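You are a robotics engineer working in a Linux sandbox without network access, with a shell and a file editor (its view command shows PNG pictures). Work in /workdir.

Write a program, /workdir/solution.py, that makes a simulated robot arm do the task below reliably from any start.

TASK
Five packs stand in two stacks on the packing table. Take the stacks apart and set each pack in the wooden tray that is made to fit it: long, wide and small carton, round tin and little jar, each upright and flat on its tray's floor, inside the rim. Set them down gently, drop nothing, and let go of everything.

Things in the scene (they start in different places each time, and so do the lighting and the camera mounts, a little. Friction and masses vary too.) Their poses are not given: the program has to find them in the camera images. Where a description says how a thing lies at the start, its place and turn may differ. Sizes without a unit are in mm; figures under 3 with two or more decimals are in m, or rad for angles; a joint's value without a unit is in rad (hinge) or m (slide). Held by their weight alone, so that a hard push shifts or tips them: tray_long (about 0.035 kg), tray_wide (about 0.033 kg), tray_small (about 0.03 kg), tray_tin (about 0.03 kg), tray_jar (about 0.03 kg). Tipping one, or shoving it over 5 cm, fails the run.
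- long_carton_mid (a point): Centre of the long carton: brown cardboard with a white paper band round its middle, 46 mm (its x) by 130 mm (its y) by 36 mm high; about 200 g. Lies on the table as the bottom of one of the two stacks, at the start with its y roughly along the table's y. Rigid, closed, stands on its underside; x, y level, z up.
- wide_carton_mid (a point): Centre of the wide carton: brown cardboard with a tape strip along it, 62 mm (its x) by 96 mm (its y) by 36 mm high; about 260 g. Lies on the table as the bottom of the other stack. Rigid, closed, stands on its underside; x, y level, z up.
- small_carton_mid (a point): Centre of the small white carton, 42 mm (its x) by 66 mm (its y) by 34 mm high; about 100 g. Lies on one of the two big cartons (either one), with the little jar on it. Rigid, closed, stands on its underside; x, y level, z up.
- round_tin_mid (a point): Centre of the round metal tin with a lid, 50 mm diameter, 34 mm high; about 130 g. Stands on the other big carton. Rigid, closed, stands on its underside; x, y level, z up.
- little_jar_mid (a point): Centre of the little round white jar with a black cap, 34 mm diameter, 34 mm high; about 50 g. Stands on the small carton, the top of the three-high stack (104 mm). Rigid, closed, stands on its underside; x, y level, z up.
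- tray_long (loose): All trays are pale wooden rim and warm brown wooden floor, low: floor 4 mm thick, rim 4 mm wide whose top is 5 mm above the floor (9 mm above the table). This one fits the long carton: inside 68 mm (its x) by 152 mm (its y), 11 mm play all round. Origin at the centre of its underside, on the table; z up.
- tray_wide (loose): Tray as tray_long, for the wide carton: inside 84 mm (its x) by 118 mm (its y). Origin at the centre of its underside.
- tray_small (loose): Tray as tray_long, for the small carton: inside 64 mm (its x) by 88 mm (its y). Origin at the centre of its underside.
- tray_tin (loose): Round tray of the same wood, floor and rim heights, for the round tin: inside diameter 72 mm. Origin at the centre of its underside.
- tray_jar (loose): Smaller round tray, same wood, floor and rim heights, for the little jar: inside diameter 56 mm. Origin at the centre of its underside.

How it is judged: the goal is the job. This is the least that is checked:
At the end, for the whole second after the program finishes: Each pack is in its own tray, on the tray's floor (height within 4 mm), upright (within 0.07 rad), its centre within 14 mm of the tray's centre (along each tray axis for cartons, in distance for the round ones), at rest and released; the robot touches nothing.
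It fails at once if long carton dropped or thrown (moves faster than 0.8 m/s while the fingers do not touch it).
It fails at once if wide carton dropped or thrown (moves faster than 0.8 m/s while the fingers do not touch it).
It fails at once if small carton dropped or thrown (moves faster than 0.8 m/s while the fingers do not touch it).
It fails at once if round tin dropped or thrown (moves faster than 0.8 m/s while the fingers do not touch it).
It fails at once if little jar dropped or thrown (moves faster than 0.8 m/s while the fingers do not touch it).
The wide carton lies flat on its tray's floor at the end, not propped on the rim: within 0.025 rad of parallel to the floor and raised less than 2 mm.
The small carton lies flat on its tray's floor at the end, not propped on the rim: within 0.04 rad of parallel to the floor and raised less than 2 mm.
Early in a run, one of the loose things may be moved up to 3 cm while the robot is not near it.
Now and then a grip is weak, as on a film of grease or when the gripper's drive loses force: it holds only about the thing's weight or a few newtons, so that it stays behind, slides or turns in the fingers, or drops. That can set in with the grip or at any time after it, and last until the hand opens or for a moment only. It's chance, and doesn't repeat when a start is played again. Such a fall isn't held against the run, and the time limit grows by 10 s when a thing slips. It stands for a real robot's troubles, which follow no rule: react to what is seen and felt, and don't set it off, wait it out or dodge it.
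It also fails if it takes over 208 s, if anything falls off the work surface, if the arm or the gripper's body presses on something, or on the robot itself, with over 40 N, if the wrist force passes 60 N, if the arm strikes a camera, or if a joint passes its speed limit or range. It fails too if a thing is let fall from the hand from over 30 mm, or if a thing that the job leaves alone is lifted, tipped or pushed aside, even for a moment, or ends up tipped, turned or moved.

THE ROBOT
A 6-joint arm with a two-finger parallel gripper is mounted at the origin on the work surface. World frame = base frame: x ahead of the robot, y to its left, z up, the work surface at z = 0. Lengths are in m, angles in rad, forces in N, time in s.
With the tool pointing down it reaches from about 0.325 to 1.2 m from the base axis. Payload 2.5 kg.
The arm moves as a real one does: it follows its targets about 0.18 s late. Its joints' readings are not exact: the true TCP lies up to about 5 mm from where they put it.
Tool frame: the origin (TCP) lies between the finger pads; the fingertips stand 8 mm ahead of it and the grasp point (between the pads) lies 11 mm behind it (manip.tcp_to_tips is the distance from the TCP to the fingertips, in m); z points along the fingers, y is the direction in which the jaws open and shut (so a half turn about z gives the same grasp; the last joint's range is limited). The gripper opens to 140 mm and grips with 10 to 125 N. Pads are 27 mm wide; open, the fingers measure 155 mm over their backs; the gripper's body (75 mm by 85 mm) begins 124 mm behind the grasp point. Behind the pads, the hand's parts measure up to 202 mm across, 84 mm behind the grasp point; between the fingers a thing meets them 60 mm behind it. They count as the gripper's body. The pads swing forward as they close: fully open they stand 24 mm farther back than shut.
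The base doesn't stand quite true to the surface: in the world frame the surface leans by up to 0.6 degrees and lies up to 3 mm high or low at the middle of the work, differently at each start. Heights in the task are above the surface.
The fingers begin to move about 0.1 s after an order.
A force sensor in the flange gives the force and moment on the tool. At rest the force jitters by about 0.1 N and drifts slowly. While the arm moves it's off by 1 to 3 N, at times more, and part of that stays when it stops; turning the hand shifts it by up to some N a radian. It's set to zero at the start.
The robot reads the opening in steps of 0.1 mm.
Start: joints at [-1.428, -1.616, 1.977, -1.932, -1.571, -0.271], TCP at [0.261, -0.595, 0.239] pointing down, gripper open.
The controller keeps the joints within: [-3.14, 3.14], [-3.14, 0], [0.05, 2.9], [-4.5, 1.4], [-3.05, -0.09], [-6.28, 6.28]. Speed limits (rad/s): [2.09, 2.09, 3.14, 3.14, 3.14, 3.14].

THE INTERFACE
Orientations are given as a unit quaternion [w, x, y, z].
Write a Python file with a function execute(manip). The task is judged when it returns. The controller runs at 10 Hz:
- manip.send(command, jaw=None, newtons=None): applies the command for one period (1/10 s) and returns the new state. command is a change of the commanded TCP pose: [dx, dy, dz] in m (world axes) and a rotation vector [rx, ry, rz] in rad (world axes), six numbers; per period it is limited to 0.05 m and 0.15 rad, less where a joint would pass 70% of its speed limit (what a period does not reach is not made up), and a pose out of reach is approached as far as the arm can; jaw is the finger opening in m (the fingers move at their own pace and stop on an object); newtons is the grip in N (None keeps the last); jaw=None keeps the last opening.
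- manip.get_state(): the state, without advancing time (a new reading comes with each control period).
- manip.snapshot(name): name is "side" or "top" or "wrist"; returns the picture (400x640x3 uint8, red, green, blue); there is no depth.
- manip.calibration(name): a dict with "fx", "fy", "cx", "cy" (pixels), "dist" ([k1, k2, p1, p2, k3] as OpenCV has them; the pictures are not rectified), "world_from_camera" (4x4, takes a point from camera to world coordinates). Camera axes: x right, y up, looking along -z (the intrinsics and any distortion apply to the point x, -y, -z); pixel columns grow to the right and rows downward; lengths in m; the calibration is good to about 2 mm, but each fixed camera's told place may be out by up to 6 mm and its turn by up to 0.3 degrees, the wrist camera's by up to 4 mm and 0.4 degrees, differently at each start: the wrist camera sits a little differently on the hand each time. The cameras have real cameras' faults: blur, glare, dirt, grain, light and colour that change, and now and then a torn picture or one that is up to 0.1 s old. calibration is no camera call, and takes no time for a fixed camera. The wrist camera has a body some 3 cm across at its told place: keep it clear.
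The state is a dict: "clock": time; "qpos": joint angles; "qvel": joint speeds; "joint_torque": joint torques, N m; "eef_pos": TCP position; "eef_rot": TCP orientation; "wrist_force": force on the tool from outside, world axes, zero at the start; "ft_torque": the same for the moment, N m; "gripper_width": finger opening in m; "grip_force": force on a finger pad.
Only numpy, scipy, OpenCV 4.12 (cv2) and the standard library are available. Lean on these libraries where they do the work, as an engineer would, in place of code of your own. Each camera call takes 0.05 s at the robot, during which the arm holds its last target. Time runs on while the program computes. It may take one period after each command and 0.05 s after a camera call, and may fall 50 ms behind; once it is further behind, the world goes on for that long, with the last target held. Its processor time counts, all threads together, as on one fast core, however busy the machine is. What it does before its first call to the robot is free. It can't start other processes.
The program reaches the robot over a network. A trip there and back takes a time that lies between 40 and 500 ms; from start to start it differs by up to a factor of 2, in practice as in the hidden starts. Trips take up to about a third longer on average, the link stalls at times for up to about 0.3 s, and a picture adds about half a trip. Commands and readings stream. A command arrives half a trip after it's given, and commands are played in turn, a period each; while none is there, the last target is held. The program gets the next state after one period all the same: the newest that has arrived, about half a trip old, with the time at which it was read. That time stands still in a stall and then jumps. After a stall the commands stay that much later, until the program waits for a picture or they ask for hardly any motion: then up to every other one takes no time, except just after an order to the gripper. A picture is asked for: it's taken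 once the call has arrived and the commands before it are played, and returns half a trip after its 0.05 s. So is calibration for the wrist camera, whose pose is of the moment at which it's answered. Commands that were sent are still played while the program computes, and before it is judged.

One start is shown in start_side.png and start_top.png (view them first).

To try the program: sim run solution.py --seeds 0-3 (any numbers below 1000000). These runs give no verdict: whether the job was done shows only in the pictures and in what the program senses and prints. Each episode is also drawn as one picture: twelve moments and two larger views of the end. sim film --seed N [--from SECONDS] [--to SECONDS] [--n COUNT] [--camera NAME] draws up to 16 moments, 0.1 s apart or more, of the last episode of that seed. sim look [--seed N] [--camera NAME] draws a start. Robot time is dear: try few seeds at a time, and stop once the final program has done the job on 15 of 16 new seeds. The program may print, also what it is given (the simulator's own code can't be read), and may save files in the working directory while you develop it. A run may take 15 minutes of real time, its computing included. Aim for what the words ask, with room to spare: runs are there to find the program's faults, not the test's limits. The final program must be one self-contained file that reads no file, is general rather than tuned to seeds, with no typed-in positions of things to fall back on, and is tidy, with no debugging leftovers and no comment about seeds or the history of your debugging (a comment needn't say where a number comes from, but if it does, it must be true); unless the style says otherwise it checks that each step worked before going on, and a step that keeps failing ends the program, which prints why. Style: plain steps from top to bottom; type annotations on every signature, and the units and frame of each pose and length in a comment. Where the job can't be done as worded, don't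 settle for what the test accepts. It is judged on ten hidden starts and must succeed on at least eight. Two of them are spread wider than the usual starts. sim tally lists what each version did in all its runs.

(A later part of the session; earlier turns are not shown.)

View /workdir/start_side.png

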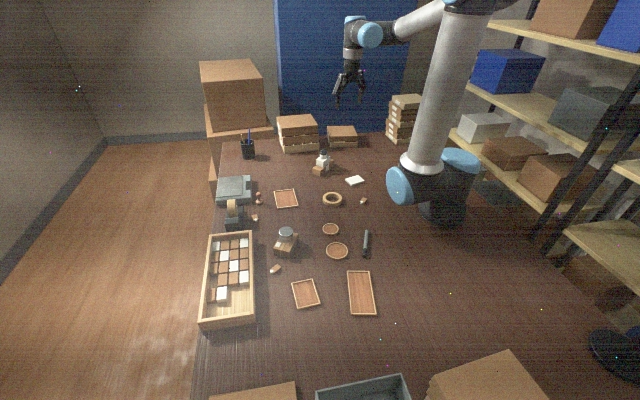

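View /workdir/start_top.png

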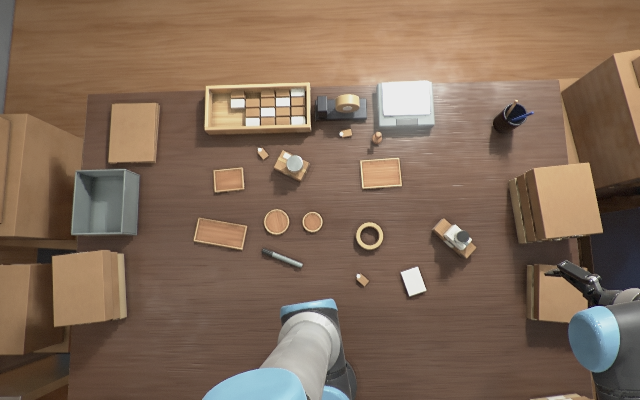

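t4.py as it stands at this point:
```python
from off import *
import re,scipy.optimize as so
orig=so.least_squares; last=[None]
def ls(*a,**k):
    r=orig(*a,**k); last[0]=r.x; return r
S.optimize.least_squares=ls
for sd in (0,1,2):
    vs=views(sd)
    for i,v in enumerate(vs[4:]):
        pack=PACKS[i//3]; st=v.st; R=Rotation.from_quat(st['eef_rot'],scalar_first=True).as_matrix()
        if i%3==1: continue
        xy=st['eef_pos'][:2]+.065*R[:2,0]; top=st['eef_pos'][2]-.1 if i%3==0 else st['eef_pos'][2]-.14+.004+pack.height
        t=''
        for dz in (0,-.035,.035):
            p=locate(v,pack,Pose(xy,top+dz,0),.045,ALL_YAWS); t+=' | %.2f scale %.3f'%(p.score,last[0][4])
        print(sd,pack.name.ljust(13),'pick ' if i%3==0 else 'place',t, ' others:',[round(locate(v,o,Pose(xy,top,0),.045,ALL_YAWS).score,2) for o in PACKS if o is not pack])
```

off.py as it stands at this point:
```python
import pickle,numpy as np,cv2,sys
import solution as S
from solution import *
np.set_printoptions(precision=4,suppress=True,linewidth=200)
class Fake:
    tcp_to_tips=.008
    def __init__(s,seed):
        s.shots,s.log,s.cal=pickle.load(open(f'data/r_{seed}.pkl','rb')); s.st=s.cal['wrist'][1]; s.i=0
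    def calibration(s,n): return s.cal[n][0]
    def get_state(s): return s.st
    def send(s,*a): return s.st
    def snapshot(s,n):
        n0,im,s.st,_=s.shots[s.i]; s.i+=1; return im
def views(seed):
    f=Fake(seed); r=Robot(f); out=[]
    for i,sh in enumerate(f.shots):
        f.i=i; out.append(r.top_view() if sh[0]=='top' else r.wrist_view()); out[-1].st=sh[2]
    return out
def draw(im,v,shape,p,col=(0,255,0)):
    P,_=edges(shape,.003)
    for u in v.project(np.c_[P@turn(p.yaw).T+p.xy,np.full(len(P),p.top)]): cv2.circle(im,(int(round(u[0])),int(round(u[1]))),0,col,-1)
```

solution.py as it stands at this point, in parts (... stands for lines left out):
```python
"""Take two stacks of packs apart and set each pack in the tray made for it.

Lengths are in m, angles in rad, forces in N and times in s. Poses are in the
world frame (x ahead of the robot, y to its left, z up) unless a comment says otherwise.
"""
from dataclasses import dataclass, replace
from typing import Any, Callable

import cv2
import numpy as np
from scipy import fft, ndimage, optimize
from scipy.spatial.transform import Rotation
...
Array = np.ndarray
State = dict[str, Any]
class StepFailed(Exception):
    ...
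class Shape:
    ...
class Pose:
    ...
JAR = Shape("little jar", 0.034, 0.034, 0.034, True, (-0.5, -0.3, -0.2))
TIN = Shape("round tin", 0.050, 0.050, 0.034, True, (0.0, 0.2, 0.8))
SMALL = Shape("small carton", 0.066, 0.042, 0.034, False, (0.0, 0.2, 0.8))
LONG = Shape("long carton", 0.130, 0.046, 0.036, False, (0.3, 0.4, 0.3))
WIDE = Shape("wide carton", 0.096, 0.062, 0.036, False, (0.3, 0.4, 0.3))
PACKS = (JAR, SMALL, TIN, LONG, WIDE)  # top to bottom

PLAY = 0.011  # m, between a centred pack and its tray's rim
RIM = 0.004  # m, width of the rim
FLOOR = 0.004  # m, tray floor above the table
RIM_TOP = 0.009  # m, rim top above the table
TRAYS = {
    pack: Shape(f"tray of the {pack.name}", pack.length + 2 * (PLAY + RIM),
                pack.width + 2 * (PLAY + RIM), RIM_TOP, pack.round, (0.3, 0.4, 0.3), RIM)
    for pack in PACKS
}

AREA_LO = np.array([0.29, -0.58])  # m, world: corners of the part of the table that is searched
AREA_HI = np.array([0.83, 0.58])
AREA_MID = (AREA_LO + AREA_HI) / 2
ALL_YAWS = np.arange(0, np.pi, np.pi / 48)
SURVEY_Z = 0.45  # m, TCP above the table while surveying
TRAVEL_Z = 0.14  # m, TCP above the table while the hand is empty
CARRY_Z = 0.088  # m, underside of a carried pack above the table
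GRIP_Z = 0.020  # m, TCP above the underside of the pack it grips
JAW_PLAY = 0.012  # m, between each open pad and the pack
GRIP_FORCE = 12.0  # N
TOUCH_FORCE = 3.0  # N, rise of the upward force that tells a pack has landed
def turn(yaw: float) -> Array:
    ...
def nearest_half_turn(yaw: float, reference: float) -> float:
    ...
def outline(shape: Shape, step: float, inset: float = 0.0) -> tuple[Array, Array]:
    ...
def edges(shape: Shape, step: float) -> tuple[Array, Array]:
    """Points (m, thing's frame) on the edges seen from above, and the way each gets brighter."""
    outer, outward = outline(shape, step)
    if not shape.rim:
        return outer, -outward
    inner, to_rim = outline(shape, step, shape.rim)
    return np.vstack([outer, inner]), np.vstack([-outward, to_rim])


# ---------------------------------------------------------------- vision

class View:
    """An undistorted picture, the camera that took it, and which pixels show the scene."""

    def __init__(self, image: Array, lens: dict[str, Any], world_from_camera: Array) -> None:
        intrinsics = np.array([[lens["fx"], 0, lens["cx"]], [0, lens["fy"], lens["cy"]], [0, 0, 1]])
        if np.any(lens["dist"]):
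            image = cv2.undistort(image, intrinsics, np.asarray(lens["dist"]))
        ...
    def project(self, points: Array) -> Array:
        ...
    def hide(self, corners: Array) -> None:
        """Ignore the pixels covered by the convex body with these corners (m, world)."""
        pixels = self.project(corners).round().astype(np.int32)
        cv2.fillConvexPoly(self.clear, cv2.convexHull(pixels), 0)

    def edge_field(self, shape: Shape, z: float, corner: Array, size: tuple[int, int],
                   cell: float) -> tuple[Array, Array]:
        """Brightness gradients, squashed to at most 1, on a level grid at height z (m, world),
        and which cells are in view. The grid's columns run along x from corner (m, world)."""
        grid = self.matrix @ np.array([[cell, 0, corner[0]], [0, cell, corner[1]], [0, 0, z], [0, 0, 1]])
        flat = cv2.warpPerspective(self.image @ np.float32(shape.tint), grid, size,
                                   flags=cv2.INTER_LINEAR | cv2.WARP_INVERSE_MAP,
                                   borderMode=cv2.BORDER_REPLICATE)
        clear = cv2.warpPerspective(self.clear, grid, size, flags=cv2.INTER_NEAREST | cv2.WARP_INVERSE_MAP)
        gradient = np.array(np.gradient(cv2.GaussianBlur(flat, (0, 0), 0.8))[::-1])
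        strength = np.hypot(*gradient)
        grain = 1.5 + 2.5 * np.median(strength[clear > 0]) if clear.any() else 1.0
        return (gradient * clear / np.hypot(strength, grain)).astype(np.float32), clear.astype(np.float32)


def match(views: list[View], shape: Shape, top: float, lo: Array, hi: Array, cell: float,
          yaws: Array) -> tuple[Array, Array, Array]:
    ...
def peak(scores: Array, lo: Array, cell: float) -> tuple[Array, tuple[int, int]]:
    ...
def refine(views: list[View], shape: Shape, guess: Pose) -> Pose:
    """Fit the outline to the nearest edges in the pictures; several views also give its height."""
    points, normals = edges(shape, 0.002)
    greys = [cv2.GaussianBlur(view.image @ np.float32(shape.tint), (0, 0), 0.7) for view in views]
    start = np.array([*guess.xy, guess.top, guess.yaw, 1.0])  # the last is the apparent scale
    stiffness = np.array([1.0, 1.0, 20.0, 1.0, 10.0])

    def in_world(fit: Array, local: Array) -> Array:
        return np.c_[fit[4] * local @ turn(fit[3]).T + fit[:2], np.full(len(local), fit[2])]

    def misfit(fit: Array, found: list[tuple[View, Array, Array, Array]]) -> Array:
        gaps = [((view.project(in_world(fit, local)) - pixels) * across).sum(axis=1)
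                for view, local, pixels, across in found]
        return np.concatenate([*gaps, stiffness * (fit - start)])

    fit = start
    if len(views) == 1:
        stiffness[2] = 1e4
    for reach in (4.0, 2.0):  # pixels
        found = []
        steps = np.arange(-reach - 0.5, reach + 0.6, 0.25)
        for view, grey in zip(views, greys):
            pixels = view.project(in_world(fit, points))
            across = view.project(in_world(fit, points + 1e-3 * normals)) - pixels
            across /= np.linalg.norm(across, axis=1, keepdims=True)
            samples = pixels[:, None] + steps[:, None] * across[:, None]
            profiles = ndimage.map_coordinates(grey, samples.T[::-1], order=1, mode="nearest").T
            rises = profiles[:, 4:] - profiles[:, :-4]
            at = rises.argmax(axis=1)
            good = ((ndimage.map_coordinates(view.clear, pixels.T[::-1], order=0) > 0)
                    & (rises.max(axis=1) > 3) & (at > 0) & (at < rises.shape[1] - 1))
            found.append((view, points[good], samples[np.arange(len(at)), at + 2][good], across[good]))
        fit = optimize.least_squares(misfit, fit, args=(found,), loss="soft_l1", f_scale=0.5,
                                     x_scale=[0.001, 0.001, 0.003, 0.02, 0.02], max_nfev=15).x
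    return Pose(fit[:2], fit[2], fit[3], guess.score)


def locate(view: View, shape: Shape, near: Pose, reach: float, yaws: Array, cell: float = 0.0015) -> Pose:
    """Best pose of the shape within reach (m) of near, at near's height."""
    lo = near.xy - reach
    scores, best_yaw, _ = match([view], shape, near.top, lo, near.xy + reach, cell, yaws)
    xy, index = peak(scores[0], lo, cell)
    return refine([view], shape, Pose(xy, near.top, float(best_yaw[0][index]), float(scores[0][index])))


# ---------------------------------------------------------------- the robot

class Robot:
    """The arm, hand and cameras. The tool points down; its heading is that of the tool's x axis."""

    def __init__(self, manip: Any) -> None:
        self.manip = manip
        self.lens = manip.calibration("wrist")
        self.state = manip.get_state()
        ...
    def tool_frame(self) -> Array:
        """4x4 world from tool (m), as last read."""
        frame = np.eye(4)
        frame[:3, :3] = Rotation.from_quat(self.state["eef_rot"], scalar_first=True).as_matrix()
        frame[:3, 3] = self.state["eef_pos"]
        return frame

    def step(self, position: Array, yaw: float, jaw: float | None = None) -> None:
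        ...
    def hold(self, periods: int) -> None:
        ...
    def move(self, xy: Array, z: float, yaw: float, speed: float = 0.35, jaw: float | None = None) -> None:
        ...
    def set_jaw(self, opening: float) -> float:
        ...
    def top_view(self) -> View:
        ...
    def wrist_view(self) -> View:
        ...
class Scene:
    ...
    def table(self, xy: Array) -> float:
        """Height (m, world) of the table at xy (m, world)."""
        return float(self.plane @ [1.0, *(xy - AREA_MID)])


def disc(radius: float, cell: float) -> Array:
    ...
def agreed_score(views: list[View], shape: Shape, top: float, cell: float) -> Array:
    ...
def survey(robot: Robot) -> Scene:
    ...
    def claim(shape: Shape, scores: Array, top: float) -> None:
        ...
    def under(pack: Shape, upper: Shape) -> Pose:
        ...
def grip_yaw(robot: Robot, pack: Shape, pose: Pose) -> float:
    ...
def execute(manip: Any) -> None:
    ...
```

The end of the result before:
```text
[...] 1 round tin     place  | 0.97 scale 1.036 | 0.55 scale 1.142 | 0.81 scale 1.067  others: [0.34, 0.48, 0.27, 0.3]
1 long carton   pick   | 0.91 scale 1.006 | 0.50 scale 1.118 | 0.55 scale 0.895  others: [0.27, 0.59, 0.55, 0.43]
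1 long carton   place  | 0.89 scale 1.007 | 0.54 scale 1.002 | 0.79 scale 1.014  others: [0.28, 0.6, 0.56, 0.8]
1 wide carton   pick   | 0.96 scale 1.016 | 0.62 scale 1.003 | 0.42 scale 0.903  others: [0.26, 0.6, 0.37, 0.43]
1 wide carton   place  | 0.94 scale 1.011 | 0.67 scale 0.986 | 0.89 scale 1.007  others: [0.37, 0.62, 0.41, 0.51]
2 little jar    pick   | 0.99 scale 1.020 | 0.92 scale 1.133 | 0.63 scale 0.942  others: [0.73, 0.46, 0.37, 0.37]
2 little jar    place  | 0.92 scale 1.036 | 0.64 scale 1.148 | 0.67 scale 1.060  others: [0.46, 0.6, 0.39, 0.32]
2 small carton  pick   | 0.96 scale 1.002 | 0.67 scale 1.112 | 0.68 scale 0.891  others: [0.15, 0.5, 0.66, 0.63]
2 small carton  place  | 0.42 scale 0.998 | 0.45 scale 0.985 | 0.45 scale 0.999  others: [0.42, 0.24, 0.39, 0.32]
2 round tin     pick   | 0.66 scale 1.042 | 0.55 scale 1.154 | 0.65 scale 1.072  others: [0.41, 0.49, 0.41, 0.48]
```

```bash
cd /workdir; cp solution.py old_v0.py; cat > solution.py <<'E'
"""Take two stacks of packs apart and set each pack in the tray made for it.

Lengths are in m, angles in rad, forces in N and times in s. Poses are in the
world frame (x ahead of the robot, y to its left, z up) unless a comment says otherwise.
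"""
from dataclasses import dataclass, field, replace
from typing import Any

import cv2
import numpy as np
from scipy import fft, ndimage, optimize
from scipy.spatial.transform import Rotation

cv2.setNumThreads(1)

Array = np.ndarray


class StepFailed(Exception):
    """A step that keeps failing, which ends the program; the message says why."""


class PackLost(Exception):
    """The pack has left the fingers."""


# ---------------------------------------------------------------- the things

@dataclass(frozen=True)
class Shape:
    name: str
    length: float  # m, along the thing's heading (the diameter, if round)
    width: float  # m
    height: float  # m
    round: bool
    tint: tuple[float, float, float]  # RGB weights under which its top is brighter than what is round it
    rim: float = 0.0  # m, width of a tray's rim


@dataclass(frozen=True)
class Pose:
    xy: Array  # m, world: centre of the top face
    top: float  # m, world: height of the top face
    yaw: float = 0.0  # rad, world: heading of the long side
    score: float = 0.0  # how well the outline was seen, 0 to 1


PALE, WHITE, BLACK = (0.3, 0.4, 0.3), (0.0, 0.2, 0.8), (-1.0, -0.1, 0.4)
JAR = Shape("little jar", 0.034, 0.034, 0.034, True, BLACK)
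SMALL = Shape("small carton", 0.066, 0.042, 0.034, False, WHITE)
TIN = Shape("round tin", 0.050, 0.050, 0.034, True, WHITE)
LONG = Shape("long carton", 0.130, 0.046, 0.036, False, PALE)
WIDE = Shape("wide carton", 0.096, 0.062, 0.036, False, PALE)
PACKS = (JAR, SMALL, TIN, LONG, WIDE)  # from the top of the stacks down

PLAY = 0.011  # m, between a centred pack and its tray's rim
RIM = 0.004  # m, width of the rim
FLOOR = 0.004  # m, tray floor above the table
RIM_TOP = 0.009  # m, rim top above the table
TRAYS = {
    pack: Shape(f"tray of the {pack.name}", pack.length + 2 * (PLAY + RIM),
                pack.width + 2 * (PLAY + RIM), RIM_TOP, pack.round, PALE, RIM)
    for pack in PACKS
}

AREA_LO = np.array([0.28, -0.58])  # m, world: corners of the part of the table that is searched
AREA_HI = np.array([0.82, 0.58])
AREA_MID = (AREA_LO + AREA_HI) / 2
ALL_YAWS = np.arange(0, np.pi, np.pi / 48)
CELL = 0.0025  # m, grid of the search over the whole area
SURE = 0.6  # score from which an outline counts as seen

MIN_REACH = 0.335  # m, TCP from the base axis
SURVEY_Z = 0.47  # m, TCP above the table while surveying
LOOK_Z = 0.10  # m, TCP above the top of a pack it looks at
LOOK_BACK = 0.065  # m, TCP behind that pack along its heading, which puts the camera over it
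CARRY_Z = 0.088  # m, underside of a carried pack above the table
HOVER_Z = 0.028  # m, TCP above its goal where it begins to feel its way down
GRIP_Z = 0.020  # m, TCP above the underside of the pack it grips
JAW_PLAY = 0.011  # m, between each open pad and the pack
GRIP_FORCE = 12.0  # N; a pack that is pressed on slides in the fingers well below the wrist's limit
TRIES = 4  # per pack


def turn(yaw: float) -> Array:
    """2x2 rotation by yaw (rad)."""
    return np.array([[np.cos(yaw), -np.sin(yaw)], [np.sin(yaw), np.cos(yaw)]])


def outline(shape: Shape, step: float, inset: float = 0.0) -> tuple[Array, Array]:
    """Points (m, thing's frame) a step (m) apart round the top face, and their outward normals."""
    half = np.array([shape.length, shape.width]) / 2 - inset
    if shape.round:
        angles = np.linspace(0, 2 * np.pi, int(2 * np.pi * half[0] / step), endpoint=False)
        normals = np.c_[np.cos(angles), np.sin(angles)]
        return half * normals, normals
    points, normals = [], []
    for normal in np.array([[1.0, 0], [-1, 0], [0, 1], [0, -1]]):
        reach = abs(normal[::-1] @ half) - 0.001
        along = np.linspace(-reach, reach, int(2 * reach / step))
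        points.append(normal * half + along[:, None] * normal[::-1])
        normals.append(np.tile(normal, (len(along), 1)))
    return np.vstack(points), np.vstack(normals)


def edges(shape: Shape, step: float) -> tuple[Array, Array]:
    """Points (m, thing's frame) on the edges seen from above, and the way each gets brighter."""
    outer, outward = outline(shape, step, -0.0005)  # tops look a little larger than they are
    if not shape.rim:
        return outer, -outward
    inner, to_rim = outline(shape, step, shape.rim)
    return np.vstack([outer, inner]), np.vstack([-outward, to_rim])


def overhang(shape: Shape, pose: Pose, points: Array) -> float:
    """How far (m) the outermost of the points (m, world) lies outside the thing's footprint."""
    local = (np.atleast_2d(points) - pose.xy) @ turn(pose.yaw)
    if shape.round:
        return float(np.linalg.norm(local, axis=1).max() - shape.length / 2)
    return float((np.abs(local) - [shape.length / 2, shape.width / 2]).max())


def rim_gap(pack: Shape, pose: Pose, tray_pose: Pose) -> float:
    """Narrowest gap (m) between a pack and its tray's rim; negative if it is not inside."""
    footprint = outline(pack, 0.002)[0] @ turn(pose.yaw).T + pose.xy
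    return -overhang(TRAYS[pack], tray_pose, footprint) - RIM


@dataclass
class Scene:
    """Where each thing was last seen, and the table's plane as fitted to what was measured of it."""
    poses: dict[Shape, Pose] = field(default_factory=dict)
    plane: Array = field(default_factory=lambda: np.zeros(3))  # height (m) at AREA_MID, slopes along x, y
    # Weighted equations for the plane, [factors, value (m)]; the first three expect it level at z = 0.
    equations: Array = field(default_factory=lambda: np.c_[np.diag([0.4, 0.3, 0.3]), np.zeros(3)])

    def table(self, xy: Array) -> float:
        """Height (m, world) of the table at xy (m, world)."""
        return float(self.plane @ [1.0, *(xy - AREA_MID)])

    def note_height(self, xy: Array, height: float) -> None:
        """The table at xy (m, world) was seen at this height (m, world)."""
        self.refit(np.array([1.0, *(xy - AREA_MID), height]))

    def note_rise(self, shift: Array, rise: float) -> None:
        """The table was felt to rise by this much (m) over this shift (m, world axes)."""
        self.refit(3 * np.array([0.0, *shift, rise]))

    def refit(self, equation: Array) -> None:
        """Fit the plane anew with one more equation; the things keep their heights above it."""
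        above = {shape: pose.top - self.table(pose.xy) for shape, pose in self.poses.items()}
        self.equations = np.vstack([self.equations, equation])
        self.plane = optimize.least_squares(lambda plane: self.equations @ [*plane, -1.0], self.plane,
                                            loss="soft_l1", f_scale=0.003).x
        for shape, pose in self.poses.items():
            self.poses[shape] = replace(pose, top=self.table(pose.xy) + above[shape])

    def resting_top(self, pack: Shape, xy: Array) -> float:
        """Height (m, world) of the pack's top if it stands at xy (m, world), on whatever is there."""
        supports = [pose.top - (RIM_TOP - FLOOR if shape.rim else 0.0) for shape, pose in self.poses.items()
                    if shape != pack and overhang(shape, pose, xy) < 0.002]
        return max([self.table(xy), *supports]) + pack.height


# ---------------------------------------------------------------- vision

class View:
    """An undistorted picture, the camera that took it, and which pixels show the scene."""

    def __init__(self, image: Array, lens: dict[str, Any], world_from_camera: Array) -> None:
        intrinsics = np.array([[lens["fx"], 0, lens["cx"]], [0, lens["fy"], lens["cy"]], [0, 0, 1]])
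        if np.any(lens["dist"]):
            image = cv2.undistort(image, intrinsics, np.asarray(lens["dist"]))
        self.image = image.astype(np.float32)
        self.matrix = intrinsics @ np.diag([1, -1, -1]) @ np.linalg.inv(world_from_camera)[:3]
        self.clear = np.ones(image.shape[:2], np.uint8)

    def project(self, points: Array) -> Array:
        """Pixels (column, row) of points (m, world)."""
        rays = points @ self.matrix[:, :3].T + self.matrix[:, 3]
        return rays[..., :2] / rays[..., 2:]

    def hide(self, corners: Array) -> None:
        """Ignore the pixels covered by the convex body with these corners (m, world)."""
        pixels = self.project(corners).round().astype(np.int32)
        cv2.fillConvexPoly(self.clear, cv2.convexHull(pixels), 0)

    def grey(self, shape: Shape) -> Array:
        """The picture in the tint that shows the shape best."""
        return cv2.transform(self.image, np.float32([shape.tint]))

    def edge_field(self, shape: Shape, z: float, corner: Array, size: tuple[int, int],
                   cell: float) -> tuple[Array, Array]:
        """Brightness gradients, squashed to at most 1, on a level grid at height z (m, world),
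        and which cells are in view. The grid's columns run along x from corner (m, world)."""
        grid = self.matrix @ np.array([[cell, 0, corner[0]], [0, cell, corner[1]], [0, 0, z], [0, 0, 1]])
        flat = cv2.warpPerspective(self.grey(shape), grid, size, borderMode=cv2.BORDER_REPLICATE,
                                   flags=cv2.INTER_LINEAR | cv2.WARP_INVERSE_MAP)
        clear = cv2.warpPerspective(self.clear, grid, size, flags=cv2.INTER_NEAREST | cv2.WARP_INVERSE_MAP)
        gradient = np.array(np.gradient(cv2.GaussianBlur(flat, (0, 0), 0.8))[::-1])
        strength = np.hypot(*gradient)
        grain = 2.5 + 2.5 * np.median(strength[clear > 0]) if clear.any() else 1.0
        return (gradient * clear / np.hypot(strength, grain)).astype(np.float32), clear.astype(np.float32)


def match(views: list[View], shape: Shape, top: float, lo: Array, hi: Array,
          cell: float) -> tuple[Array, Array, Array]:
    """Slide and turn the shape's outline over a grid from lo to hi (m, world) at height top (m, world).

    Returns per view and cell: the best score, its yaw (rad), and the share of the thing in view.
    """
    margin = int(np.hypot(shape.length, shape.width) / 2 / cell) + 2
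    columns, rows = np.round((hi - lo) / cell).astype(int) + 1
    size = (fft.next_fast_len(columns + 2 * margin, True), fft.next_fast_len(rows + 2 * margin, True))
    fields, clears = zip(*(view.edge_field(shape, top, lo - margin * cell, size, cell) for view in views))
    spectra = fft.rfft2(np.array(fields))
    points, normals = edges(shape, cell / 2)
    best = np.full((len(views), rows, columns), -1, np.float32)
    best_yaw = np.zeros_like(best)
    for yaw in [0.0] if shape.round else ALL_YAWS:
        kernel = np.zeros((size[1], size[0], 2), np.float32)
        cells = np.round(points @ turn(yaw).T / cell).astype(int) + margin
        np.add.at(kernel, (cells[:, 1], cells[:, 0]), normals @ turn(yaw).T / len(points))
        spectrum = fft.rfft2(kernel.transpose(2, 0, 1)).conj()
        score = fft.irfft2((spectra * spectrum).sum(axis=1), size[::-1])[:, :rows, :columns]
        best_yaw[score > best] = yaw
        best = np.maximum(best, score)
    seen = np.array([cv2.blur(clear, (int(shape.length / cell),) * 2) for clear in clears])
    return best, best_yaw, seen[:, margin:margin + rows, margin:margin + columns]


def refine(views: list[View], shape: Shape, guess: Pose) -> Pose:
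    """Fit the outline to the nearest edges in the pictures; several views also give its height.

    The score is the share of the outline that lies on an edge, less if the size is wrong.
    """
    points, normals = edges(shape, 0.002)
    greys = [cv2.GaussianBlur(view.grey(shape), (0, 0), 0.7) for view in views]
    fit = start = np.array([*guess.xy, guess.top, guess.yaw, 1.0])  # the last is the apparent scale
    stiffness = np.array([1.0, 1.0, 20.0 if len(views) > 1 else 1e4, 1.0, 10.0])  # pixels per unit

    def in_world(trial: Array, local: Array) -> Array:
        return np.c_[trial[4] * local @ turn(trial[3]).T + trial[:2], np.full(len(local), trial[2])]

    def misfit(trial: Array, found: list[tuple[View, Array, Array, Array]]) -> Array:
        gaps = [((view.project(in_world(trial, local)) - pixels) * across).sum(axis=1)
                for view, local, pixels, across in found]
        return np.concatenate([*gaps, stiffness * (trial - start)])

    for reach in (3.5, 2.5):  # pixels
        found, contrasts = [], []
        steps = np.arange(-reach - 0.5, reach + 0.6, 0.25)
        for view, grey in zip(views, greys):
            pixels = view.project(in_world(fit, points))
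            across = view.project(in_world(fit, points + 1e-3 * normals)) - pixels
            across /= np.linalg.norm(across, axis=1, keepdims=True)
            samples = pixels[:, None] + steps[:, None] * across[:, None]
            profiles = ndimage.map_coordinates(grey, samples.T[::-1], order=1, mode="nearest").T
            rises = profiles[:, 4:] - profiles[:, :-4]
            at = rises.argmax(axis=1)
            good = ((ndimage.map_coordinates(view.clear, pixels.T[::-1], order=0) > 0)
                    & (rises.max(axis=1) > 2) & (at > 0) & (at < rises.shape[1] - 1))
            found.append((view, points[good], samples[np.arange(len(at)), at + 2][good], across[good]))
            contrasts.extend(rises.max(axis=1)[good])
        result = optimize.least_squares(misfit, fit, args=(found,), loss="cauchy", f_scale=0.7,
                                        x_scale=[0.001, 0.001, 0.003, 0.02, 0.02], max_nfev=15)
        fit = result.x
    on_edge = np.abs(result.fun[:len(contrasts)]) < 1.2
    share = np.sum(on_edge * np.tanh(np.array(contrasts) / 7)) / (len(points) * len(views))
    return Pose(fit[:2], float(fit[2]), float(fit[3]), float(share / (1 + ((fit[4] - 1) / 0.085) ** 4)))


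def locate(view: View, shape: Shape, near: Pose, reach: float) -> Pose:
    """Best pose of the shape in one picture, within reach (m) of near and at near's height."""
    cell = 0.0015  # m
    scores, yaws, _ = match([view], shape, near.top, near.xy - reach, near.xy + reach, cell)
    row, column = np.unravel_index(scores[0].argmax(), scores[0].shape)
    xy = near.xy - reach + cell * np.array([column, row])
    return refine([view], shape, Pose(xy, near.top, float(yaws[0, row, column])))


def confirm(views: list[View], shape: Shape, near: Pose) -> Pose:
    """The shape's pose near where it is expected; its score is 0 unless both pictures agree on it."""
    first, second = (locate(view, shape, near, 0.045) for view in views)
    best = first if first.score > second.score else second
    return best if np.linalg.norm(first.xy - second.xy) < 0.002 else replace(best, score=0.0)


def area_scores(views: list[View], shape: Shape, top: float) -> Array:
    """Score for the shape at height top (m, world) over the whole area, averaged over the views."""
    scores, _, seen = match(views, shape, top, AREA_LO, AREA_HI, CELL)
    weights = np.clip(5 * (seen - 0.8), 0, 1)
    tolerant = np.array([spread(score, 0.007) for score in scores])  # the cameras disagree a little
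    return (tolerant * weights).sum(axis=0) / (weights.sum(axis=0) + 0.3)


def spread(scores: Array, radius: float) -> Array:
    """For each cell of the area, the best score within radius (m)."""
    return cv2.dilate(scores, cv2.getStructuringElement(cv2.MORPH_ELLIPSE, (2 * round(radius / CELL) + 1,) * 2))


def distances(xy: Array) -> Array:
    """For each cell of the area, its distance (m) from xy (m, world)."""
    columns, rows = np.round((AREA_HI - AREA_LO) / CELL).astype(int) + 1
    x, y = AREA_LO - xy
    return np.hypot(x + CELL * np.arange(columns), y + CELL * np.arange(rows)[:, None])


def best_place(scores: Array, top: float) -> Pose:
    """The highest-scoring cell of the area, as a pose at height top (m, world)."""
    row, column = np.unravel_index(scores.argmax(), scores.shape)
    return Pose(AREA_LO + CELL * np.array([column, row]), top, score=float(scores[row, column]))


# ---------------------------------------------------------------- the robot

class Robot:
    """The arm, hand and cameras. The tool points down; its heading is that of the tool's x axis."""

    def __init__(self, manip: Any) -> None:
        self.manip = manip
        self.lens = manip.calibration("wrist")
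        self.state = manip.get_state()
        self.tool_from_camera = np.linalg.inv(self.tool_frame()) @ self.lens["world_from_camera"]
        self.position, self.yaw = self.read_pose()  # commanded TCP (m, world) and heading (rad, world)
        self.held: Shape | None = None

    def tool_frame(self) -> Array:
        """4x4 world from tool (m), as last read."""
        frame = np.eye(4)
        frame[:3, :3] = Rotation.from_quat(self.state["eef_rot"], scalar_first=True).as_matrix()
        frame[:3, 3] = self.state["eef_pos"]
        return frame

    def read_pose(self) -> tuple[Array, float]:
        """TCP (m, world) and heading (rad, world), as last read."""
        frame = self.tool_frame()
        return frame[:3, 3], float(np.arctan2(frame[1, 0], frame[0, 0]))

    def step(self, position: Array, yaw: float, jaw: float | None = None) -> None:
        """Command this TCP (m, world), heading (rad) and opening (m) for a period, and watch the grip."""
        position = np.r_[position[:2] * max(1.0, MIN_REACH / np.hypot(*position[:2])), position[2]]
        command = [*(position - self.position), 0.0, 0.0, yaw - self.yaw]
        self.state = self.manip.send(command, jaw, None if jaw is None else GRIP_FORCE)
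        self.position, self.yaw = position, yaw
        if self.held and self.state["gripper_width"] < self.held.width - 0.01:
            self.held = None
            raise PackLost

    def hold(self, periods: int) -> None:
        """Stay still."""
        for _ in range(periods):
            self.step(self.position, self.yaw)

    def settle(self) -> None:
        """Wait until the readings show the TCP at its commanded place."""
        for _ in range(12):
            self.hold(1)
            if np.linalg.norm(self.state["eef_pos"] - self.position) < 0.001:
                break

    def move(self, xy: Array, z: float, yaw: float, speed: float = 0.35, jaw: float | None = None) -> None:
        """Move the TCP smoothly along a line to xy and z (m, world), at no more than speed (m/s)."""
        start, shift, start_yaw = self.position, np.array([*xy, z]) - self.position, self.yaw
        distance, angle = np.linalg.norm(shift), abs(yaw - start_yaw)
        seconds = max(1.5 * distance / speed, np.sqrt(6 * distance), 1.2 * angle, np.sqrt(angle), 0.1)
        for share in np.linspace(0, 1, int(np.ceil(10 * seconds)) + 1)[1:]:
            eased = share * share * (3 - 2 * share)
            self.step(start + eased * shift, start_yaw + eased * (yaw - start_yaw), jaw)
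            jaw = None

    def feel_down(self, z: float, lead: float, force: float) -> bool:
        """Lower the TCP to z (m, world); stop and return True if the upward force passes force (N).

        The command never gets more than lead (m) ahead of the last reading, which bounds
        the press however late the readings come.
        """
        for _ in range(150):
            reading = self.state["eef_pos"][2]
            if self.state["wrist_force"][2] > force:
                self.step(np.r_[self.position[:2], reading], self.yaw)
                return True
            if reading < z + lead / 2:
                break
            goal = max(z, reading - lead, self.position[2] - lead / 3)
            self.step(np.r_[self.position[:2], min(goal, self.position[2])], self.yaw)
        return False

    def set_jaw(self, opening: float) -> float:
        """Order this opening (m), wait for the fingers to stop, and return where they stopped (m)."""
        before = self.state["gripper_width"]
        self.step(self.position, self.yaw, opening)
        for _ in range(30):
            last = self.state
            self.hold(1)
            width = self.state["gripper_width"]
            still = self.state["clock"] > last["clock"] and abs(width - last["gripper_width"]) < 0.0003
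            if abs(width - opening) < 0.002 or (still and abs(width - before) > 0.002):
                break
        return self.state["gripper_width"]

    def top_view(self) -> View:
        """A picture from the camera over the table."""
        lens = self.manip.calibration("top")
        return View(self.manip.snapshot("top"), lens, lens["world_from_camera"])

    def wrist_views(self, count: int) -> list[View]:
        """Wrist pictures taken at rest, with the fingers masked out."""
        self.hold(4)
        images = [self.manip.snapshot("wrist") for _ in range(count)]
        self.state = self.manip.get_state()
        frame = self.tool_frame()
        views = [View(image, self.lens, frame @ self.tool_from_camera) for image in images]
        gap = self.state["gripper_width"] / 2  # m, tool y of each pad
        tip = self.manip.tcp_to_tips - 0.024 * (gap / 0.07) ** 2  # m, tool z of the fingertips
        pad = [(0.016, y, z) for y in (gap - 0.004, gap + 0.012) for z in (tip + 0.003, tip - 0.065)]
        links = [(0.02, gap, tip - 0.06), (0.016, gap + 0.04, tip - 0.06),
                 (0.016, gap + 0.04, -0.13), (0.02, 0.01, -0.13)]
        for part in (pad, links):  # m, tool frame: the corners that have positive x and y
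            for side in (1, -1):
                corners = np.vstack([np.multiply(part, [front, side, 1]) for front in (1, -1)])
                for view in views:
                    view.hide(corners @ frame[:3, :3].T + frame[:3, 3])
        if np.linalg.norm(self.state["eef_pos"] - self.position) > 0.003:  # a move fell short
            self.position = np.array(self.state["eef_pos"])
        return views


def grip_heading(pack: Shape, pose: Pose, reference: float) -> float:
    """The heading (rad, world) nearest to reference at which the jaws close across the pack's width."""
    return reference if pack.round else reference + (pose.yaw - reference + np.pi / 2) % np.pi - np.pi / 2


def unwound(yaw: float) -> float:
    """The heading (rad, world), drawn in so that turns away from it cannot wind the wrist up."""
    return float(np.clip(yaw, -np.pi / 2, np.pi / 2))


# ---------------------------------------------------------------- finding things

def overview(robot: Robot) -> list[View]:
    """Wrist pictures from high up that together show the whole area."""
    views = []
    for y in np.array([1, 0, -1]) * np.copysign(0.28, robot.position[1]):  # m, world
        robot.move(np.array([AREA_MID[0], y]), SURVEY_Z, 0.0, speed=0.45, jaw=0.01)
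        views += robot.wrist_views(1)
    return views


def sightings(views: list[View], shape: Shape, near: Pose) -> list[tuple[View, Pose]]:
    """The views that show the shape close to near, with the pose each gives, the clearest first."""
    found = [(view, locate(view, shape, near, 0.018)) for view in views]
    return sorted((each for each in found if each[1].score > 0.4), key=lambda each: -each[1].score)


def survey(robot: Robot) -> Scene:
    """Find the trays, the packs in their stacks and the table's plane."""
    top_view = robot.top_view()
    wrist_views = overview(robot)
    views = [top_view, *wrist_views]
    scene = Scene()
    poses = scene.poses

    # The trays, the largest first; each takes its place out of the search.
    free = np.ones(distances(AREA_MID).shape, np.float32)
    for pack in (LONG, WIDE, SMALL, TIN, JAR):
        tray = TRAYS[pack]
        poses[tray] = best_place(area_scores(views, tray, RIM_TOP) * free, RIM_TOP)
        free[distances(poses[tray].xy) < tray.width / 2 + 0.02] = 0

    # The top of each stack, backed by the cartons seen under it; then those cartons.
    tops = {LONG: LONG.height, WIDE: WIDE.height, TIN: LONG.height + TIN.height,  # m, above the table
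            SMALL: LONG.height + SMALL.height, JAR: LONG.height + SMALL.height + JAR.height}
    scores = {pack: area_scores(views, pack, tops[pack]) * free for pack in PACKS}
    base = spread(np.maximum(scores[LONG], scores[WIDE]), 0.03)
    poses[JAR] = best_place((2 * scores[JAR] + spread(scores[SMALL], 0.025) + base) / 4, tops[JAR])
    poses[TIN] = best_place((2 * scores[TIN] + base) / 3 * (distances(poses[JAR].xy) > 0.07), tops[TIN])

    def under(pack: Shape, upper: Shape) -> Pose:
        return best_place(scores[pack] * (distances(poses[upper].xy) < 0.04), tops[pack])

    poses[SMALL] = under(SMALL, JAR)
    poses[LONG], poses[WIDE] = max((under(LONG, JAR), under(WIDE, TIN)), (under(LONG, TIN), under(WIDE, JAR)),
                                   key=lambda pair: pair[0].score + pair[1].score)

    # Headings from the clearest picture, and the table's height from trays seen from several places.
    heights = []
    for shape, rough in poses.items():
        if rough.score < 0.25:
            raise StepFailed(f"the {shape.name} is not to be seen")
        seen = sightings(wrist_views, shape, rough)
        poses[shape] = seen[0][1] if seen else locate(top_view, shape, rough, 0.018)
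        if shape.rim and len(seen) > 1:
            middle = np.mean([pose.xy for _, pose in seen], axis=0)
            fitted = refine([view for view, _ in seen], shape, replace(poses[shape], xy=middle))
            if fitted.score > 0.4 and abs(fitted.top - RIM_TOP) < 0.012:  # else it was moved meanwhile
                heights.append((fitted.xy, fitted.top - RIM_TOP))
    for xy, height in heights:
        scene.note_height(xy, height)
    return scene


def look_down_at(robot: Robot, scene: Scene, pack: Shape, yaw: float) -> list[View] | None:
    """Look at the pack from close above, at this heading (rad, world), and note its pose.

    Returns the pictures, or None if it is not where it was expected.
    """
    near = scene.poses[pack]
    for back, higher in ((LOOK_BACK, 0.0), (LOOK_BACK - 0.03, 0.03), (LOOK_BACK, 0.08)):  # m
        robot.move(near.xy - turn(yaw) @ [back, 0], near.top + LOOK_Z + higher, yaw,
                   jaw=pack.width + 2 * JAW_PLAY)
        views = robot.wrist_views(2)
        pose = confirm(views, pack, near)
        if pose.score > SURE:
            scene.poses[pack] = pose
            return views
    return None


def search(robot: Robot, scene: Scene, pack: Shape) -> list[View]:
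    """Find a pack that is not where it was, standing on the table, a tray or another pack.

    Returns close pictures of it.
    """
    expected = scene.poses[pack].xy
    robot.move(robot.position[:2], max(robot.position[2], 0.2), robot.yaw)
    views = overview(robot)
    others = [other for other in PACKS if other != pack]
    levels = {round(scene.resting_top(pack, xy), 2) for xy in [expected, *(scene.poses[o].xy for o in others)]}
    candidates = []
    for top in levels | {pack.height}:  # m, world
        scores = area_scores(views, pack, top) * np.clip(1.15 - distances(expected), 0.75, 1)
        for _ in range(4):
            place = best_place(scores, top)
            scores[distances(place.xy) < 0.03] = 0
            resting = replace(place, top=scene.resting_top(pack, place.xy))
            if abs(resting.top - top) < 0.02 and (seen := sightings(views, pack, resting)):
                candidates.append(replace(seen[0][1], score=place.score + seen[0][1].score))
    tried: list[Array] = []
    for candidate in sorted(candidates, key=lambda pose: -pose.score):
        if len(tried) < 3 and all(np.linalg.norm(candidate.xy - xy) > 0.03 for xy in tried):
            tried.append(candidate.xy)
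            scene.poses[pack] = candidate
            if close_views := look_down_at(robot, scene, pack, grip_heading(pack, candidate, 0.0)):
                return close_views
    raise StepFailed(f"the {pack.name} is nowhere to be seen upright")


def centre_camera(robot: Robot, scene: Scene) -> None:
    """Correct the wrist camera's told place on the hand, from the jar as seen at two headings."""
    yaws, places = (0.0, np.pi / 2), []
    for yaw in yaws:
        if not look_down_at(robot, scene, JAR, yaw):
            search(robot, scene, JAR)
            if not look_down_at(robot, scene, JAR, yaw):
                raise StepFailed(f"the {JAR.name} cannot be seen well enough to centre the camera")
        places.append(scene.poses[JAR].xy)
    ahead, left = np.linalg.solve(turn(yaws[0]) - turn(yaws[1]), places[0] - places[1])  # m
    if np.hypot(ahead, left) < 0.01:  # else the jar was moved between the looks
        robot.tool_from_camera[:2, 3] -= [ahead, -left]


# ---------------------------------------------------------------- moving a pack

def pick(robot: Robot, scene: Scene, pack: Shape, gingerly: bool) -> bool:
    """Grip the pack and lift it; False, with the hand open above it, if it could not be gripped.

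    Gingerly, the fingers feel their way down, as the pack may lie against something.
    """
    pose = scene.poses[pack]
    yaw = grip_heading(pack, pose, robot.yaw)
    grip_z = pose.top - pack.height + GRIP_Z  # m, world
    robot.move(pose.xy, grip_z + HOVER_Z + 0.01, yaw)
    blocked = False
    if gingerly:
        robot.settle()
        blocked = robot.feel_down(grip_z, 0.002, robot.state["wrist_force"][2] + 5.0)
    else:
        robot.move(pose.xy, grip_z, yaw, speed=0.1)
    robot.hold(2)
    if not blocked:
        width = robot.set_jaw(0.0)
        if abs(width - pack.width) < 0.005 and robot.state["grip_force"] > GRIP_FORCE / 2:
            robot.held = pack
            robot.move(pose.xy, max(scene.table(pose.xy) + CARRY_Z + GRIP_Z, grip_z + 0.02), yaw, speed=0.15)
            return True
        robot.set_jaw(pack.width + 2 * JAW_PLAY)
    robot.move(pose.xy, pose.top + LOOK_Z, yaw, speed=0.2)
    return False


def carry_to_tray(robot: Robot, scene: Scene, pack: Shape) -> None:
    """Carry the pack to beside its tray, where it does not hide it, and note the tray's pose."""
    tray = TRAYS[pack]
    near = scene.poses[tray]
    yaw = grip_heading(pack, near, unwound(robot.yaw))
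    inward = np.copysign(1.0, (turn(yaw).T @ (AREA_MID - near.xy))[1])
    z = max(scene.table(near.xy) + CARRY_Z + GRIP_Z, robot.position[2] - 0.01)  # m, world
    for aside, higher in ((0.1, 0.0), (0.085, 0.04), (-0.1, 0.04)):  # m
        robot.move(near.xy + turn(yaw) @ [-0.05, inward * aside], z + higher, yaw, speed=0.3)
        pose = confirm(robot.wrist_views(2), tray, near)
        if pose.score > 0.45:
            scene.poses[tray] = pose
            return
    raise StepFailed(f"the {tray.name} is not where it was")


def set_down(robot: Robot, scene: Scene, pack: Shape, level_start: bool) -> None:
    """Lower the pack until it is felt on the tray's floor, let go and lift the hand off.

    With level_start, the pack came from a known height, so the landing tells the table's slope.
    """
    start, goal = scene.poses[pack], scene.poses[TRAYS[pack]]
    yaw = grip_heading(pack, goal, robot.yaw)
    rest_z = scene.table(goal.xy) + FLOOR + GRIP_Z  # m, world: TCP when the pack should land
    doubt = 0.003 + 0.005 * np.linalg.norm(goal.xy - start.xy)  # m
    robot.move(goal.xy, robot.position[2], yaw, speed=0.25)
    robot.move(goal.xy, rest_z + HOVER_Z, yaw, speed=0.15)
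    robot.settle()
    if not robot.feel_down(rest_z + doubt, 0.0025, robot.state["wrist_force"][2] + 5.0):
        landed = robot.feel_down(rest_z - 0.006, 0.0009, robot.state["wrist_force"][2] + 2.0)
        if landed and level_start:
            rise = robot.position[2] - FLOOR - GRIP_Z - scene.table(start.xy)
            scene.note_rise(goal.xy - start.xy, rise)
    robot.held = None
    opening = pack.width + 0.014  # m
    if robot.set_jaw(opening) < opening - 0.005:
        raise StepFailed(f"the fingers do not let go of the {pack.name}")
    robot.move(goal.xy, rest_z + 0.08, yaw, speed=0.2)
    scene.poses[pack] = Pose(goal.xy, scene.table(goal.xy) + FLOOR + pack.height, yaw)


def is_in_tray(scene: Scene, pack: Shape, views: list[View]) -> bool:
    """Whether close pictures of the pack show it clear of its tray's rim, and so flat on its floor."""
    tray, pose = TRAYS[pack], scene.poses[pack]
    if np.linalg.norm(pose.xy - scene.poses[tray].xy) > 0.05:
        return False
    tray_pose = confirm(views, tray, scene.poses[tray])
    if tray_pose.score > 0.4:
        scene.poses[tray] = tray_pose
    gap = rim_gap(pack, pose, scene.poses[tray])
    print(f"{pack.name}: {1000 * gap:.0f} mm clear of the rim at {pose.score:.2f} {tray_pose.score:.2f}")
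    return gap > 0.003


def put_away(robot: Robot, scene: Scene, pack: Shape) -> bool:
    """Move the pack until it is seen in its tray. Returns whether it slipped from the hand on the way."""
    slipped = lost = False
    for attempt in range(TRIES + 1):
        yaw = grip_heading(pack, scene.poses[pack], robot.yaw if attempt else unwound(robot.yaw))
        views = None if lost else look_down_at(robot, scene, pack, yaw)
        strayed = views is None
        if is_in_tray(scene, pack, views or search(robot, scene, pack)):
            return slipped
        if attempt == TRIES:
            break
        lost = False
        try:
            if pick(robot, scene, pack, gingerly=strayed or attempt > 0):
                carry_to_tray(robot, scene, pack)
                set_down(robot, scene, pack, level_start=attempt == 0 and not strayed)
            else:
                print(f"{pack.name}: no good grip")
        except PackLost:
            print(f"{pack.name}: slipped out of the fingers")
            scene.poses[pack] = replace(scene.poses[pack], xy=np.array(robot.state["eef_pos"][:2]))
            slipped = lost = True
    raise StepFailed(f"the {pack.name} is still not in its tray after {TRIES} tries")


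def execute(manip: Any) -> None:
    """Find everything, then put the packs away from the top of the stacks down."""
    robot = Robot(manip)
    try:
        scene = survey(robot)
        centre_camera(robot, scene)
        slips = [put_away(robot, scene, pack) for pack in PACKS]
        if any(slips):  # a falling pack may have knocked one that was already put away
            for pack in PACKS:
                put_away(robot, scene, pack)
        print("all five packs are in their trays")
    except StepFailed as failure:
        print(f"stopped: {failure}")
E
sed -i 's/r.wrist_view()/r.wrist_views(1)[0]/' off.py
sed -i 's/,ALL_YAWS)/)/g' t4.py; python3 t4.py
```

```text
0 little jar    pick   | 0.99 scale 1.014 | 0.28 scale 1.108 | 0.82 scale 0.943  others: [0.45, 0.26, 0.36, 0.41]
0 little jar    place  | 0.98 scale 1.016 | 0.16 scale 1.127 | 0.41 scale 1.074  others: [0.21, 0.6, 0.07, 0.34]
0 small carton  pick   | 0.82 scale 1.022 | 0.56 scale 0.957 | 0.42 scale 0.996  others: [0.11, 0.19, 0.4, 0.47]
0 small carton  place  | 1.00 scale 1.013 | 0.18 scale 1.124 | 0.61 scale 1.033  others: [0.13, 0.27, 0.35, 0.51]
0 round tin     pick   | 0.65 scale 1.050 | 0.31 scale 0.992 | 0.64 scale 0.948  others: [0.25, 0.72, 0.46, 0.42]
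0 round tin     place  | 0.92 scale 1.009 | 0.20 scale 1.118 | 0.54 scale 0.952  others: [0.07, 0.2, 0.21, 0.39]
0 long carton   pick   | 0.96 scale 1.027 | 0.11 scale 1.141 | 0.47 scale 0.996  others: [0.07, 0.14, 0.34, 0.45]
0 long carton   place  | 0.93 scale 0.996 | 0.26 scale 1.107 | 0.83 scale 0.996  others: [0.21, 0.4, 0.36, 0.72]
0 wide carton   pick   | 0.95 scale 1.025 | 0.50 scale 1.004 | 0.47 scale 1.000  others: [0.08, 0.66, 0.09, 0.42]
0 wide carton   place  | 1.00 scale 0.989 | 0.68 scale 0.966 | 0.77 scale 1.012  others: [0.24, 0.66, 0.22, 0.64]
1 little jar    pick   | 0.93 scale 1.004 | 0.25 scale 1.107 | 0.93 scale 0.987  others: [0.51, 0.29, 0.33, 0.35]
1 little jar    place  | 0.59 scale 1.020 | 0.11 scale 1.124 | 0.52 scale 1.010  others: [0.3, 0.17, 0.3, 0.32]
1 small carton  pick   | 0.97 scale 0.983 | 0.41 scale 1.092 | 0.10 scale 0.876  others: [0.23, 0.16, 0.23, 0.53]
1 small carton  place  | 0.94 scale 0.988 | 0.35 scale 1.097 | 0.59 scale 1.002  others: [0.32, 0.04, 0.36, 0.43]
1 round tin     pick   | 0.92 scale 1.035 | 0.05 scale 1.175 | 0.35 scale 1.026  others: [0.0, 0.45, 0.32, 0.42]
1 round tin     place  | 0.97 scale 1.016 | 0.19 scale 1.121 | 0.38 scale 1.044  others: [0.08, 0.3, 0.13, 0.21]
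1 long carton   pick   | 0.90 scale 0.996 | 0.31 scale 1.095 | 0.21 scale 0.886  others: [0.2, 0.39, 0.33, 0.4]
1 long carton   place  | 0.92 scale 0.996 | 0.27 scale 1.106 | 0.61 scale 1.004  others: [0.11, 0.38, 0.32, 0.77]
1 wide carton   pick   | 0.93 scale 1.001 | 0.52 scale 1.034 | 0.41 scale 0.999  others: [0.05, 0.47, 0.03, 0.38]
1 wide carton   place  | 0.93 scale 0.998 | 0.69 scale 0.977 | 0.94 scale 0.994  others: [0.14, 0.72, 0.29, 0.44]
2 little jar    pick   | 1.00 scale 0.993 | 0.30 scale 1.106 | 0.25 scale 0.888  others: [0.45, 0.3, 0.39, 0.4]
2 little jar    place  | 0.97 scale 1.005 | 0.21 scale 1.118 | 0.24 scale 1.095  others: [0.19, 0.0, 0.35, 0.35]
2 small carton  pick   | 0.97 scale 0.981 | 0.42 scale 1.091 | 0.25 scale 0.919  others: [0.13, 0.27, 0.24, 0.43]
2 small carton  place  | 0.50 scale 0.990 | 0.39 scale 0.936 | 0.49 scale 0.990  others: [0.13, 0.0, 0.43, 0.31]
2 round tin     pick   | 0.75 scale 1.040 | 0.00 scale 1.237 | 0.47 scale 0.998  others: [0.21, 0.4, 0.32, 0.37]
```

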